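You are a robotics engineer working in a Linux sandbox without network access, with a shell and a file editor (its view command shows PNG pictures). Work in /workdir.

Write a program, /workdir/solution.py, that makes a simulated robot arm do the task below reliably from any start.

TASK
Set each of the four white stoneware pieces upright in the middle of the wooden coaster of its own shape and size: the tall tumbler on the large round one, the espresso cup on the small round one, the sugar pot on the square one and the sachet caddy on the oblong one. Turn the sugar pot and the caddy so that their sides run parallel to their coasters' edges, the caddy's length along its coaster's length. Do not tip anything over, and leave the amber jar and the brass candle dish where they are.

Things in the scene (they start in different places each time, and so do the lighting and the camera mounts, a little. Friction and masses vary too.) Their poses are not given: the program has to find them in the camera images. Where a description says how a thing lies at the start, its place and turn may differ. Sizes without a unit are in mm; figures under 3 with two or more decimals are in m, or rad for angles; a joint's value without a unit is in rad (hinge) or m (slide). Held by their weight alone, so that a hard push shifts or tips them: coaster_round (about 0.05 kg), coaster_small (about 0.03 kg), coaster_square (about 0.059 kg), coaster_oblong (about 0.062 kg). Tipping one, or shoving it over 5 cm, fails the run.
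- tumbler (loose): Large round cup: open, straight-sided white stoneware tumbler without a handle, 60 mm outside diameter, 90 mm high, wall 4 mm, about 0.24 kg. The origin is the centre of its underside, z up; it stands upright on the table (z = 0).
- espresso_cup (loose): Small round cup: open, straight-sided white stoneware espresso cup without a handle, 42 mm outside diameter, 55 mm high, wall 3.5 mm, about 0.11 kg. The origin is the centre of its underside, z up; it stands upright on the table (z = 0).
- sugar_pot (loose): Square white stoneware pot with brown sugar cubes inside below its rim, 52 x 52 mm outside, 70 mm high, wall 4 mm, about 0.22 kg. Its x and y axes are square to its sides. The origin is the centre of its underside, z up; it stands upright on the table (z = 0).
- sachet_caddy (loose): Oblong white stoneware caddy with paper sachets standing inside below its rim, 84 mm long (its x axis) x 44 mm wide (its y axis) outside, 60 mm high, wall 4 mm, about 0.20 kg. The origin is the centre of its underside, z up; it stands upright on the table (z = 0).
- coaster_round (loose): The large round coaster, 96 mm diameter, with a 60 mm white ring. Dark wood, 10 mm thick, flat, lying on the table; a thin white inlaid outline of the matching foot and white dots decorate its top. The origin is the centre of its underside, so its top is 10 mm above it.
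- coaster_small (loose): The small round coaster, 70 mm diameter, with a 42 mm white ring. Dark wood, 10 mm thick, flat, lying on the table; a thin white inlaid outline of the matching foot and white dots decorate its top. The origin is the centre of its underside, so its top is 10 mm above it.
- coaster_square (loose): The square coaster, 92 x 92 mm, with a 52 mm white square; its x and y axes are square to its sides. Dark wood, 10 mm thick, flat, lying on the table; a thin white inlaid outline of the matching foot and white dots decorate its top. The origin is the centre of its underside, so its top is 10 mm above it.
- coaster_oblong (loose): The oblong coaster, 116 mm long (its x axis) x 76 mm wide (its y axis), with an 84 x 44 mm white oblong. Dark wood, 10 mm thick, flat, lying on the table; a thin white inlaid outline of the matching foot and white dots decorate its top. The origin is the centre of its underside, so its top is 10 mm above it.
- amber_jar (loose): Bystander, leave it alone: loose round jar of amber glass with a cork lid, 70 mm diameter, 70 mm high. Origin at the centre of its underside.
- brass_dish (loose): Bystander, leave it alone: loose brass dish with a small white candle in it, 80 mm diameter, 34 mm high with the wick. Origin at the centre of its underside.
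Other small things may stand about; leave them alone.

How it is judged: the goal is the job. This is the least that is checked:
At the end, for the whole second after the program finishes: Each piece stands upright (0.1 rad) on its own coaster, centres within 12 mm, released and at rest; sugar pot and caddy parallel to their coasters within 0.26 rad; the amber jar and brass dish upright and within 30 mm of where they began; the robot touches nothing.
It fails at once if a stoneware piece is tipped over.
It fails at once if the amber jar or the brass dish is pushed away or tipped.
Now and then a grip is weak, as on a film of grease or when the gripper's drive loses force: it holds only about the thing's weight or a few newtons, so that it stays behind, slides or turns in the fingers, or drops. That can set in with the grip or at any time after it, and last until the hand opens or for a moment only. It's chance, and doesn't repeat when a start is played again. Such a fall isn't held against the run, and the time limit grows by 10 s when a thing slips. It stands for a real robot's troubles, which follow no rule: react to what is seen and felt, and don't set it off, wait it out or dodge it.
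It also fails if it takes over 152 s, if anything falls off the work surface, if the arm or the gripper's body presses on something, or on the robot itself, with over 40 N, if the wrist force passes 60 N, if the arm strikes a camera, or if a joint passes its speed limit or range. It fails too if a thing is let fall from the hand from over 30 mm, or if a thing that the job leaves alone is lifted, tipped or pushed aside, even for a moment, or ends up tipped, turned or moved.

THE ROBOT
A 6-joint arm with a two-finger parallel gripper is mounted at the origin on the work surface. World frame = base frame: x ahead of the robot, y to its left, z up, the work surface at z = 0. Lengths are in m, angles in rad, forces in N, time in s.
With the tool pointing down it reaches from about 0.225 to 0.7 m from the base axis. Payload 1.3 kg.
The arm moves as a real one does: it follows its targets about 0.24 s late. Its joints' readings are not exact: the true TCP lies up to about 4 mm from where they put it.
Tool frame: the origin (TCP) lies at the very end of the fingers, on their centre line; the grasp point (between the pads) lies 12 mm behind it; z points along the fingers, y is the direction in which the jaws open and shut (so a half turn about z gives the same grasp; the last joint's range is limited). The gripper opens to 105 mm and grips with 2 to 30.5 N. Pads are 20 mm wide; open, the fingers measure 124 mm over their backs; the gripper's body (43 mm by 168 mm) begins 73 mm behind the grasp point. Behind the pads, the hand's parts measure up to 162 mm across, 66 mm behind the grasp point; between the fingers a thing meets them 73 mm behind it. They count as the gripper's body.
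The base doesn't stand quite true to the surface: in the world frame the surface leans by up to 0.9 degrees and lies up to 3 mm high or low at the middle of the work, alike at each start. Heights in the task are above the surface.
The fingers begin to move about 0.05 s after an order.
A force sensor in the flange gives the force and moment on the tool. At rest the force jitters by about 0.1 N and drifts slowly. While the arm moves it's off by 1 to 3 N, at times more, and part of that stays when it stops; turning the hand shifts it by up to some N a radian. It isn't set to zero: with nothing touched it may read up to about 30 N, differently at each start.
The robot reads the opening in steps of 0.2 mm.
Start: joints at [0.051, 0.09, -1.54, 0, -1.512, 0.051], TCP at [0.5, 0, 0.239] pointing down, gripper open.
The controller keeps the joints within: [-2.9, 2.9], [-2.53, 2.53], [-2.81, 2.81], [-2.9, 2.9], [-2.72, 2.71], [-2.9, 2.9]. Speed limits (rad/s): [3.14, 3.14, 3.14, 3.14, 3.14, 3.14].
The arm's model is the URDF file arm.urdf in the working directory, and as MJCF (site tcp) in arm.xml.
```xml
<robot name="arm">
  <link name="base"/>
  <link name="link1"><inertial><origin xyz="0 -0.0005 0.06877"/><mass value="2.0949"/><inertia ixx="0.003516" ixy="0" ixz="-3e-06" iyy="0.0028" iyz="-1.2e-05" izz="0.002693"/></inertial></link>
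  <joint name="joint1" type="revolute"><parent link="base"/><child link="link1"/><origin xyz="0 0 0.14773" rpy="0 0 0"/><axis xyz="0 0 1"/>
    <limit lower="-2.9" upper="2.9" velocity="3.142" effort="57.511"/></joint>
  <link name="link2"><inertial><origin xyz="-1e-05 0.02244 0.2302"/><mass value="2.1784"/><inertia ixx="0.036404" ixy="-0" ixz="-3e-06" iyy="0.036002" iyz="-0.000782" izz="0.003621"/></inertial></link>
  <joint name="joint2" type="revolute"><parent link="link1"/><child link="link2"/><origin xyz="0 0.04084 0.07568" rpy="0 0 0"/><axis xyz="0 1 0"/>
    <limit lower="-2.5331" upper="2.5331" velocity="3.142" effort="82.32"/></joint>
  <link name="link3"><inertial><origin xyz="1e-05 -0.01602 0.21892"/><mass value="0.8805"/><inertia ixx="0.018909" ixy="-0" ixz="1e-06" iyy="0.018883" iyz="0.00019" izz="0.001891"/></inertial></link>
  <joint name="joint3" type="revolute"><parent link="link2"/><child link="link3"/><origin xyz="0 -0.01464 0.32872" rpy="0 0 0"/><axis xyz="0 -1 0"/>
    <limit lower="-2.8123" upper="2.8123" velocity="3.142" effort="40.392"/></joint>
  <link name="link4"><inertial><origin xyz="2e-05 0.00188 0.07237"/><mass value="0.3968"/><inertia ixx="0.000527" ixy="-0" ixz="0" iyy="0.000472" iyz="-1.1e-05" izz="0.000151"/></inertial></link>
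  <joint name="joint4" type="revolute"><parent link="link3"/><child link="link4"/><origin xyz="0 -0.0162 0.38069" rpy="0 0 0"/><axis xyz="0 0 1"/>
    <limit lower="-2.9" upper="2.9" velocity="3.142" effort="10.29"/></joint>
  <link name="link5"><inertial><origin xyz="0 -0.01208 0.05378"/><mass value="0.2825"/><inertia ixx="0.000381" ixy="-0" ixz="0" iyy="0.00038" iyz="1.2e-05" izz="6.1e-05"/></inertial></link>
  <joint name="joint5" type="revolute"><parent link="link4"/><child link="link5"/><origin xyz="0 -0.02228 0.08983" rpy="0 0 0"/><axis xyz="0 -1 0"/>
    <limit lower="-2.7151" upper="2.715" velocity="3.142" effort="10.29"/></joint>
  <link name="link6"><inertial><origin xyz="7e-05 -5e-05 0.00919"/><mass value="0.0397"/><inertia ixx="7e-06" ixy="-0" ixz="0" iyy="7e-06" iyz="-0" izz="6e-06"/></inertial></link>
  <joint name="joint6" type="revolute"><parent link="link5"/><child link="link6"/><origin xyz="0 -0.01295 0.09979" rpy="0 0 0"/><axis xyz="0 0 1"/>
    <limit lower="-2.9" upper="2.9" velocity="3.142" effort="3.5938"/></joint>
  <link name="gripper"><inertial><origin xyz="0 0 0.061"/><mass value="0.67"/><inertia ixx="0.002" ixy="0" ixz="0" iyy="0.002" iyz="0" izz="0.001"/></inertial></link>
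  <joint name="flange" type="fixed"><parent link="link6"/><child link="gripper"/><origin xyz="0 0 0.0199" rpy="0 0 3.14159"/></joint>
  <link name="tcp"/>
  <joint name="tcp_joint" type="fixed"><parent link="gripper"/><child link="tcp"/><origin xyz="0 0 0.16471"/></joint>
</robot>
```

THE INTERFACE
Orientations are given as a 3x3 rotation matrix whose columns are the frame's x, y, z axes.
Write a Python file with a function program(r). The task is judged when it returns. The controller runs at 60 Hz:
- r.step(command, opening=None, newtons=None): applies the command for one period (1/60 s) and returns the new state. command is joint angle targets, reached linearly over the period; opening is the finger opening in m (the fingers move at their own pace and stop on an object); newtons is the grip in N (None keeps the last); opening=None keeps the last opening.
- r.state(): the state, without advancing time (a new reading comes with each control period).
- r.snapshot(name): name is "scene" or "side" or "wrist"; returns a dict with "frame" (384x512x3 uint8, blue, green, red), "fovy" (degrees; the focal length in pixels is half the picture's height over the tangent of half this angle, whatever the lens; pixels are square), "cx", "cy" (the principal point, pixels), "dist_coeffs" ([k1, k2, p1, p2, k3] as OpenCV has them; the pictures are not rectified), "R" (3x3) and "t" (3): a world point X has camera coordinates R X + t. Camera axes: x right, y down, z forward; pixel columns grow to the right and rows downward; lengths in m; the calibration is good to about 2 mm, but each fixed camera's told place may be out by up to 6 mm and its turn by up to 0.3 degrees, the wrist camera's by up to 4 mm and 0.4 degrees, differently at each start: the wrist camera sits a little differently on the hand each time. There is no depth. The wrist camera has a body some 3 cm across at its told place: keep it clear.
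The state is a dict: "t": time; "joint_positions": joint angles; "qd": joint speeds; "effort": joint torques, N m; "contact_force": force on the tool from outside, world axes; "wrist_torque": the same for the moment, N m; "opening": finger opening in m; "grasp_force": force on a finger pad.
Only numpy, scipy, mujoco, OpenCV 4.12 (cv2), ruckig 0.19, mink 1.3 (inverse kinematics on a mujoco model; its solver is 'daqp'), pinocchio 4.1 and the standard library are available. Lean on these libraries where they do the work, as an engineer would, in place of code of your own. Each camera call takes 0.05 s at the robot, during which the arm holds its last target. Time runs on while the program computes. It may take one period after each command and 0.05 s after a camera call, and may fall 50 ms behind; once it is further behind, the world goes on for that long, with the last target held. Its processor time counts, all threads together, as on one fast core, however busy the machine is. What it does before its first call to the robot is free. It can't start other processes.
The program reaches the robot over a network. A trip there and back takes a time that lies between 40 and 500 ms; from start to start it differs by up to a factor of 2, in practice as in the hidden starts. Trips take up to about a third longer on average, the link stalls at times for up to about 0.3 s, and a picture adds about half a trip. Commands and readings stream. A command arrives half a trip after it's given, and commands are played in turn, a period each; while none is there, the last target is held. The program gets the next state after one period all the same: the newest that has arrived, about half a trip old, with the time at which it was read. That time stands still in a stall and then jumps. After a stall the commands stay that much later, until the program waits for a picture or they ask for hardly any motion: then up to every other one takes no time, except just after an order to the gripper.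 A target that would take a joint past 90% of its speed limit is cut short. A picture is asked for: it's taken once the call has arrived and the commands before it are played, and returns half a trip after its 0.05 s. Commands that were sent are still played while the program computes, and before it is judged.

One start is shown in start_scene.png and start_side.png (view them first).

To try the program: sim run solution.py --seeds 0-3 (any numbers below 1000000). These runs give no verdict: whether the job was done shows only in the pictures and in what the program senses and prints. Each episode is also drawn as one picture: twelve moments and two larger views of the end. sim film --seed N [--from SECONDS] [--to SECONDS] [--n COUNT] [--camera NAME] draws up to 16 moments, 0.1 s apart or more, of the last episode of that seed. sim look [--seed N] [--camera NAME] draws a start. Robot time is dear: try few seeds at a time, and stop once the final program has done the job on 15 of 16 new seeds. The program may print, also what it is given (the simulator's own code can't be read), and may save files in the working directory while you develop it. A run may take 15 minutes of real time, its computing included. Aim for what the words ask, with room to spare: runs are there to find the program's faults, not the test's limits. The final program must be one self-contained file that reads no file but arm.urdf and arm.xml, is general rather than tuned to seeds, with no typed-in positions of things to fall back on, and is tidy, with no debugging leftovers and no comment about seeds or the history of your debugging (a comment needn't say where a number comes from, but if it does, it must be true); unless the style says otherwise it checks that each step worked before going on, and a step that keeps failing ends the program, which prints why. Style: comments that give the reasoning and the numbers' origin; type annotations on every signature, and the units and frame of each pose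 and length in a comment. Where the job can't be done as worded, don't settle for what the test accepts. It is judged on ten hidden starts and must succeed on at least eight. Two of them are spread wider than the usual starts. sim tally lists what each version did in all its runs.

```bash
cd /workdir; ls -la; cat arm.xml; sim --help; nproc
```

View /workdir/start_scene.png

View /workdir/start_side.png

```text
total 624
drwxr-xr-x  3 agent agent   4096 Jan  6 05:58 .
drwxr-xr-x 23 root  root    4096 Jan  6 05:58 ..
-rw-r--r--  1 agent agent   3019 Jan  1  1970 arm.urdf
-rw-r--r--  1 agent agent   2062 Jan  1  1970 arm.xml
drwxr-xr-x  2 agent agent   4096 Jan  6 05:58 pics
-rw-r--r--  1 agent agent 327464 Jan  1  1970 start_scene.png
-rw-r--r--  1 agent agent 289582 Jan  1  1970 start_side.png
<mujoco model="arm">
  <compiler angle="radian" eulerseq="XYZ"/>
  <worldbody>
    <body name="link1" pos="0 0 0.14773" euler="0 0 0">
      <joint name="joint1" axis="0 0 1" range="-2.9 2.9" armature="0.947"/>
      <inertial pos="0 -0.0005 0.06877" mass="2.0949" fullinertia="0.003516 0.0028 0.002693 0 -3e-06 -1.2e-05"/>
      <body name="link2" pos="0 0.04084 0.07568" euler="0 0 0">
        <joint name="joint2" axis="0 1 0" range="-2.5331 2.5331" armature="1.65"/>
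        <inertial pos="-1e-05 0.02244 0.2302" mass="2.1784" fullinertia="0.036404 0.036002 0.003621 -0 -3e-06 -0.000782"/>
        <body name="link3" pos="0 -0.01464 0.32872" euler="0 0 0">
          <joint name="joint3" axis="0 -1 0" range="-2.8123 2.8123" armature="0.633"/>
          <inertial pos="1e-05 -0.01602 0.21892" mass="0.8805" fullinertia="0.018909 0.018883 0.001891 -0 1e-06 0.00019"/>
          <body name="link4" pos="0 -0.0162 0.38069" euler="0 0 0">
            <joint name="joint4" axis="0 0 1" range="-2.9 2.9" armature="0.0417"/>
            <inertial pos="2e-05 0.00188 0.07237" mass="0.3968" fullinertia="0.000527 0.000472 0.000151 -0 0 -1.1e-05"/>
            <body name="link5" pos="0 -0.02228 0.08983" euler="0 0 0">
              <joint name="joint5" axis="0 -1 0" range="-2.7151 2.715" armature="0.0394"/>
              <inertial pos="0 -0.01208 0.05378" mass="0.2825" fullinertia="0.000381 0.00038 6.1e-05 -0 0 1.2e-05"/>
              <body name="link6" pos="0 -0.01295 0.09979" euler="0 0 0">
                <joint name="joint6" axis="0 0 1" range="-2.9 2.9" armature="0.00648"/>
                <inertial pos="7e-05 -5e-05 0.00919" mass="0.0397" fullinertia="7e-06 7e-06 6e-06 -0 0 -0"/>
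                <body name="gripper" pos="0 0 0.0199" euler="0 0 3.14159">
                  <inertial pos="0 0 0.061" mass="0.67" diaginertia="0.002 0.002 0.001"/>
                  <site name="tcp" pos="0 0 0.16471"/>
                </body>
              </body>
            </body>
          </body>
        </body>
      </body>
    </body>
  </worldbody>
</mujoco>usage: sim [-h] {run,look,film,tally} ...

positional arguments:
  {run,look,film,tally}

options:
  -h, --help            show this help message and exit
4
```

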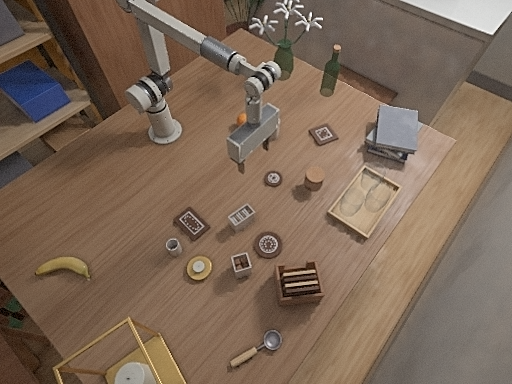

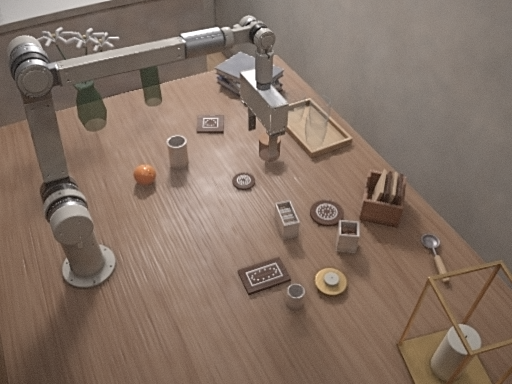

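```bash
cd /workdir; for c in run look film tally; do sim $c --help; done; ls pics; python -c "import sys;print(sys.version)"; pip list 2>/dev/null
```

```text
usage: sim run [-h] [--seeds SEEDS] [--film] program

positional arguments:
  program

options:
  -h, --help     show this help message and exit
  --seeds SEEDS
  --film
usage: sim look [-h] [--seed SEED] [--camera CAMERA]

options:
  -h, --help       show this help message and exit
  --seed SEED
  --camera CAMERA
usage: sim film [-h] [--seed SEED] [--from START] [--to STOP] [--n N]
                [--camera CAMERA]

options:
  -h, --help       show this help message and exit
  --seed SEED
  --from START
  --to STOP
  --n N
  --camera CAMERA
usage: sim tally [-h] [program]

positional arguments:
  program

options:
  -h, --help  show this help message and exit
3.13.15 (main, Aug  5 2026, 12:25:43) [GCC 15.3.0]
```

```bash
cd /workdir; for s in 1 2 3 4 5 6; do sim look --seed $s; done; sim look --seed 1 --camera wrist; ls -la pics
```

```text
picture: /workdir/pics/look_1.png
picture: /workdir/pics/look_2.png
picture: /workdir/pics/look_3.png
picture: /workdir/pics/look_4.png
picture: /workdir/pics/look_5.png
picture: /workdir/pics/look_6.png
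picture: /workdir/pics/look_7.png
total 2216
drwxr-xr-x 2 agent agent   4096 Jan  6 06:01 .
drwxr-xr-x 3 agent agent   4096 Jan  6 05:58 ..
-rw-r--r-- 1 agent agent 332626 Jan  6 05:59 look_1.png
-rw-r--r-- 1 agent agent 330550 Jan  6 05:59 look_2.png
-rw-r--r-- 1 agent agent 330930 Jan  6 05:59 look_3.png
-rw-r--r-- 1 agent agent 330181 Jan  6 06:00 look_4.png
-rw-r--r-- 1 agent agent 328057 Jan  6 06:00 look_5.png
-rw-r--r-- 1 agent agent 332775 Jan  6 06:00 look_6.png
-rw-r--r-- 1 agent agent 258127 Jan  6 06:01 look_7.png
```

```bash
cd /workdir; python -c "
import cv2,numpy as np
I=[cv2.imread(f'pics/look_{i}.png') for i in range(1,7)]
print(I[0].shape)
cv2.imwrite('/tmp/m.png',np.vstack([np.hstack(I[:3]),np.hstack(I[3:])]))"
```

View /tmp/m.png

View /workdir/pics/look_7.png

```text
(384, 512, 3)
```

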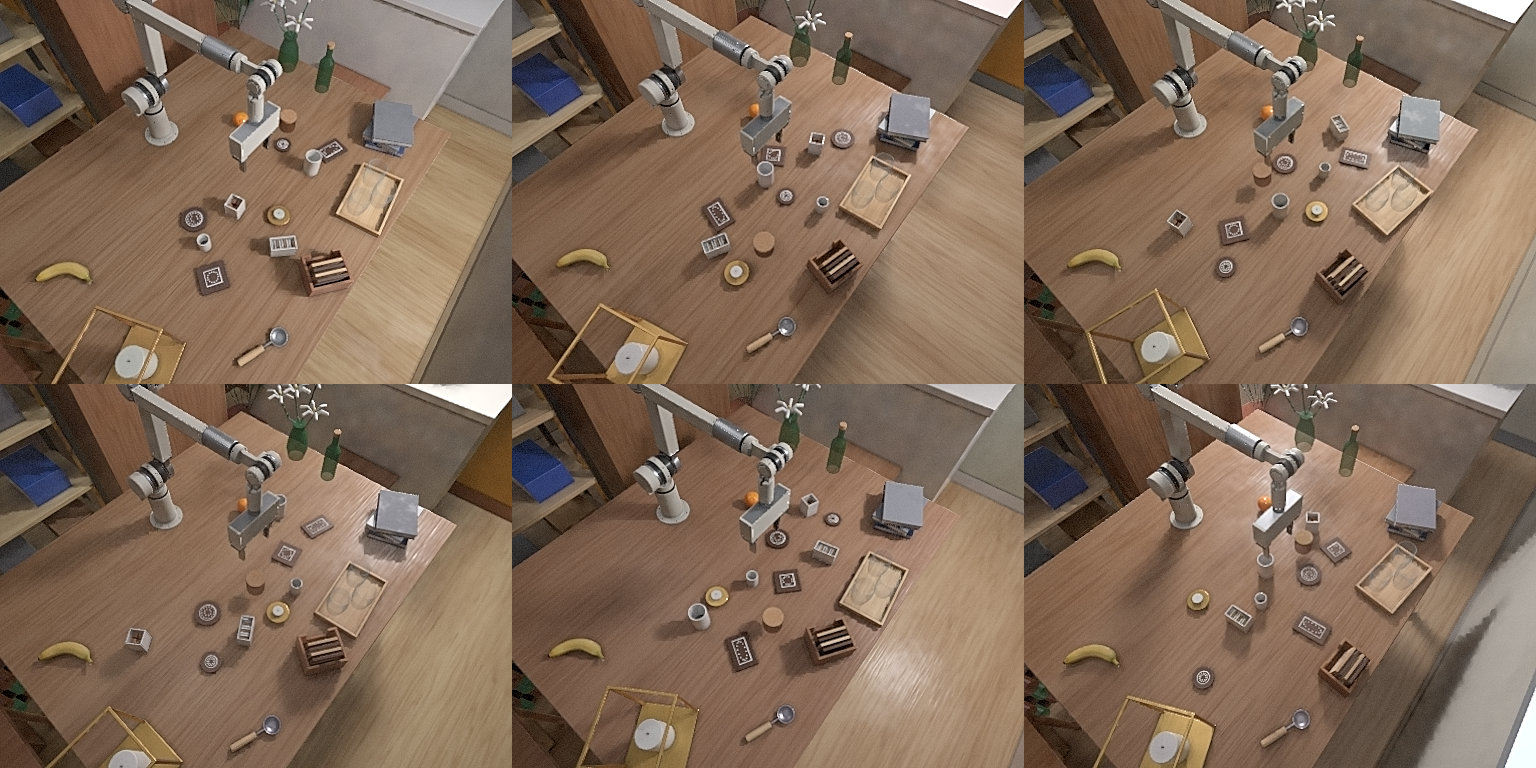

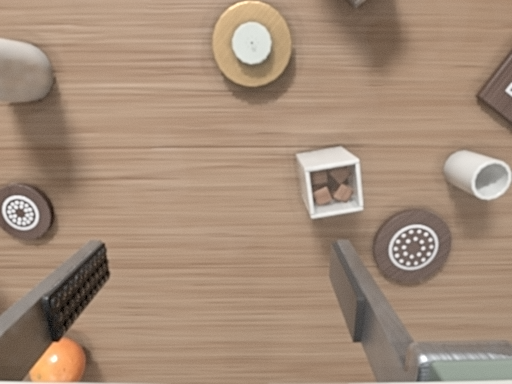

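```bash
cd /workdir; cat > dev/collect.py <<'E'
import numpy as np, mujoco, mink, pickle, time, os, glob
from ruckig import Ruckig, InputParameter, Trajectory
np.set_printoptions(precision=4,suppress=True,linewidth=150)
m=mujoco.MjModel.from_xml_path('arm.xml'); d=mujoco.MjData(m)
def fk(q):
    d.qpos[:]=q; mujoco.mj_kinematics(m,d); return d.site_xpos[0].copy(), d.site_xmat[0].reshape(3,3).copy()
cfg=mink.Configuration(m); task=mink.FrameTask('tcp','site',1.,0.3)
def down(y): c,s=np.cos(y),np.sin(y); return np.array([[c,s,0],[s,-c,0],[0,0,-1.]])
def ik(p,yaw,q):
    q=q.copy(); q[0]=np.arctan2(p[1],p[0]); q[5]=q[0]-yaw
    cfg.update(q); task.set_target(mink.SE3.from_rotation_and_translation(mink.SO3.from_matrix(down(yaw)),np.array(p)))
    for i in range(30):
        cfg.integrate_inplace(mink.solve_ik(cfg,[task],1.,'daqp',1e-6),1.)
        if np.abs(task.compute_error(cfg)).max()<1e-5: break
    return cfg.q.copy()
def program(r):
    log=[]; views=[]
    q=r.state()['joint_positions'].copy()
    def step(c,**k):
        s=r.step(c,**k); log.append((c.copy(),s)); return s
    def go(q1):
        nonlocal q
        i=InputParameter(6); i.current_position=list(q); i.target_position=list(q1); i.max_velocity=[1.2]*5+[2.]; i.max_acceleration=[3.]*5+[5.]; i.max_jerk=[15.]*6
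        T=Trajectory(6); Ruckig(6).calculate(i,T)
        for t in np.arange(1/60,T.duration+1/60,1/60): step(np.array(T.at_time(min(t,T.duration))[0]))
        q=q1
        for _ in range(24): step(q)
    def snap(n):
        c=r.snapshot(n); s=step(q); c['name']=n; c['state']=s; c['q']=q.copy(); views.append(c)
        if n=='wrist':
            p,R=fk(s['joint_positions']); C=-c['R'].T@c['t']; print(round(s['t'],2),R.T@(C-p),(R.T@c['R'].T)[:,2],s['joint_positions']-q)
    for b in [-0.75,-0.25,0.25,0.75]:
        go(ik([0.5*np.cos(b),0.5*np.sin(b),0.33],b,q)); snap('wrist')
        if abs(b)>.5: snap('scene'); snap('side')
    go(ik([0.48,0.15,0.15],0.3,q)); snap('wrist')
    go(ik([0.48,-0.1,0.15],1.3,q)); snap('wrist')
    for _ in range(60): step(q,opening=0.04)
    snap('wrist')
    pickle.dump((views,log),open(f'data/c{len(glob.glob("data/c*.pkl"))}_{int(time.time()*1000)%100000}.pkl','wb'))
E
time sim run dev/collect.py --seeds 1-4; ls data
```

```text
seed 1: ran (15.77 s)
  peaks (forces smoothed over 0.04 s; joint_speed as a share of its limit): {'wrist_N': 1.01, 'joint_speed': 0.58}
  printed:
    1.89 [ 0.0753  0.0176 -0.1457] [-0.2837  0.0016  0.9589] [ 0.0018 -0.0002 -0.0009  0.0001  0.0005  0.    ]
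    4.43 [ 0.0753  0.0202 -0.146 ] [-0.2841  0.0003  0.9588] [-0.0018  0.      0.     -0.0001 -0.      0.    ]
    6.28 [ 0.0753  0.0203 -0.146 ] [-0.2841  0.0002  0.9588] [-0.0013  0.      0.     -0.0001  0.      0.    ]
    8.08 [ 0.0753  0.0202 -0.146 ] [-0.2841  0.0003  0.9588] [-0.0015  0.      0.     -0.0001  0.      0.    ]
    10.62 [ 0.0757  0.0177 -0.1473] [-0.2838  0.0015  0.9589] [ 0.0018 -0.0004  0.0017 -0.0001 -0.001  -0.0002]
    12.91 [ 0.0758  0.0192 -0.1456] [-0.2842 -0.0001  0.9588] [ 0.0008  0.0005  0.0001  0.0002 -0.      0.0008]
    14.29 [ 0.0754  0.0191 -0.146 ] [-0.2841  0.0008  0.9588] [ 0.      0.     -0.      0.0002 -0.     -0.0001]
seed 2: ran (16.95 s)
  peaks (forces smoothed over 0.04 s; joint_speed as a share of its limit): {'wrist_N': 0.95, 'joint_speed': 0.58}
  printed:
    1.93 [ 0.0753  0.017  -0.1456] [-0.2832  0.0018  0.9591] [ 0.003  -0.0005 -0.0016  0.0001  0.0011  0.    ]
    4.73 [ 0.0753  0.0205 -0.146 ] [-0.2841  0.0002  0.9588] [-0.0019  0.      0.     -0.0001  0.      0.    ]
    6.7 [ 0.0754  0.02   -0.146 ] [-0.2841  0.0004  0.9588] [-0.0011  0.     -0.     -0.0001  0.      0.    ]
    8.58 [ 0.0753  0.0204 -0.146 ] [-0.2841  0.0002  0.9588] [-0.0018  0.      0.     -0.0001  0.      0.    ]
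    11.48 [ 0.0758  0.0172 -0.1477] [-0.2835  0.0018  0.959 ] [ 0.0011 -0.0002  0.0009  0.0001 -0.0005 -0.0001]
    13.91 [ 0.0764  0.0195 -0.145 ] [-0.2844 -0.0017  0.9587] [ 0.0007  0.0004  0.0001  0.0001 -0.      0.0006]
    15.4 [ 0.0754  0.0191 -0.146 ] [-0.2841  0.0008  0.9588] [-0.     -0.      0.      0.0001 -0.     -0.0001]
seed 3: ran (15.6 s)
  peaks (forces smoothed over 0.04 s; joint_speed as a share of its limit): {'wrist_N': 0.93, 'joint_speed': 0.59}
  printed:
    1.9 [ 0.0753  0.0178 -0.1457] [-0.2837  0.0015  0.9589] [ 0.0018 -0.0002 -0.0008  0.0001  0.0005  0.    ]
    4.38 [ 0.0753  0.0203 -0.146 ] [-0.2841  0.0002  0.9588] [-0.0018  0.      0.     -0.0001  0.      0.    ]
    6.21 [ 0.0753  0.0203 -0.146 ] [-0.2841  0.0002  0.9588] [-0.0016  0.     -0.     -0.0001  0.      0.    ]
    8.01 [ 0.0753  0.0202 -0.146 ] [-0.2841  0.0003  0.9588] [-0.0016  0.      0.     -0.0001  0.      0.    ]
    10.48 [ 0.0757  0.0177 -0.1473] [-0.2837  0.0015  0.9589] [ 0.0017 -0.0003  0.0016  0.0001 -0.0009 -0.0002]
    12.78 [ 0.076   0.0193 -0.1454] [-0.2843 -0.0008  0.9587] [ 0.0011  0.0007  0.0001  0.0001 -0.      0.0012]
    14.12 [ 0.0754  0.0191 -0.146 ] [-0.2841  0.0008  0.9588] [-0.      0.      0.      0.0001 -0.     -0.0001]
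seed 4: ran (15.52 s)
  peaks (forces smoothed over 0.04 s; joint_speed as a share of its limit): {'wrist_N': 1.02, 'joint_speed': 0.59}
  printed:
    1.92 [ 0.0753  0.0178 -0.1457] [-0.2838  0.0015  0.9589] [ 0.0016 -0.0002 -0.0007  0.0001  0.0004  0.    ]
    4.43 [ 0.0754  0.0196 -0.146 ] [-0.2841  0.0006  0.9588] [-0.0013  0.      0.     -0.0001  0.      0.    ]
    6.26 [ 0.0753  0.0201 -0.146 ] [-0.2841  0.0003  0.9588] [-0.0016  0.      0.     -0.0001  0.      0.    ]
    8.03 [ 0.0753  0.0201 -0.146 ] [-0.2841  0.0003  0.9588] [-0.0016  0.      0.     -0.0001  0.      0.    ]
    10.46 [ 0.0757  0.0174 -0.1475] [-0.2837  0.0017  0.9589] [ 0.0018 -0.0004  0.0016  0.0001 -0.0009 -0.0002]
    12.72 [ 0.0759  0.0193 -0.1455] [-0.2842 -0.0003  0.9588] [ 0.0008  0.0005  0.0001  0.0001 -0.      0.0008]
    14.03 [ 0.0754  0.0191 -0.146 ] [-0.2841  0.0008  0.9588] [-0.      0.      0.      0.0001 -0.      0.0001]
seed 1 drawn, picture: /workdir/pics/film_5_1.png
seed 2 drawn, picture: /workdir/pics/film_5_2.png
seed 3 drawn, picture: /workdir/pics/film_5_3.png
seed 4 drawn, picture: /workdir/pics/film_5_4.png
4 run
c0_45822.pkl
c1_46444.pkl
c2_48531.pkl
c3_55812.pkl

real	3m14.603s
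user	0m0.075s
sys	0m0.012s
```

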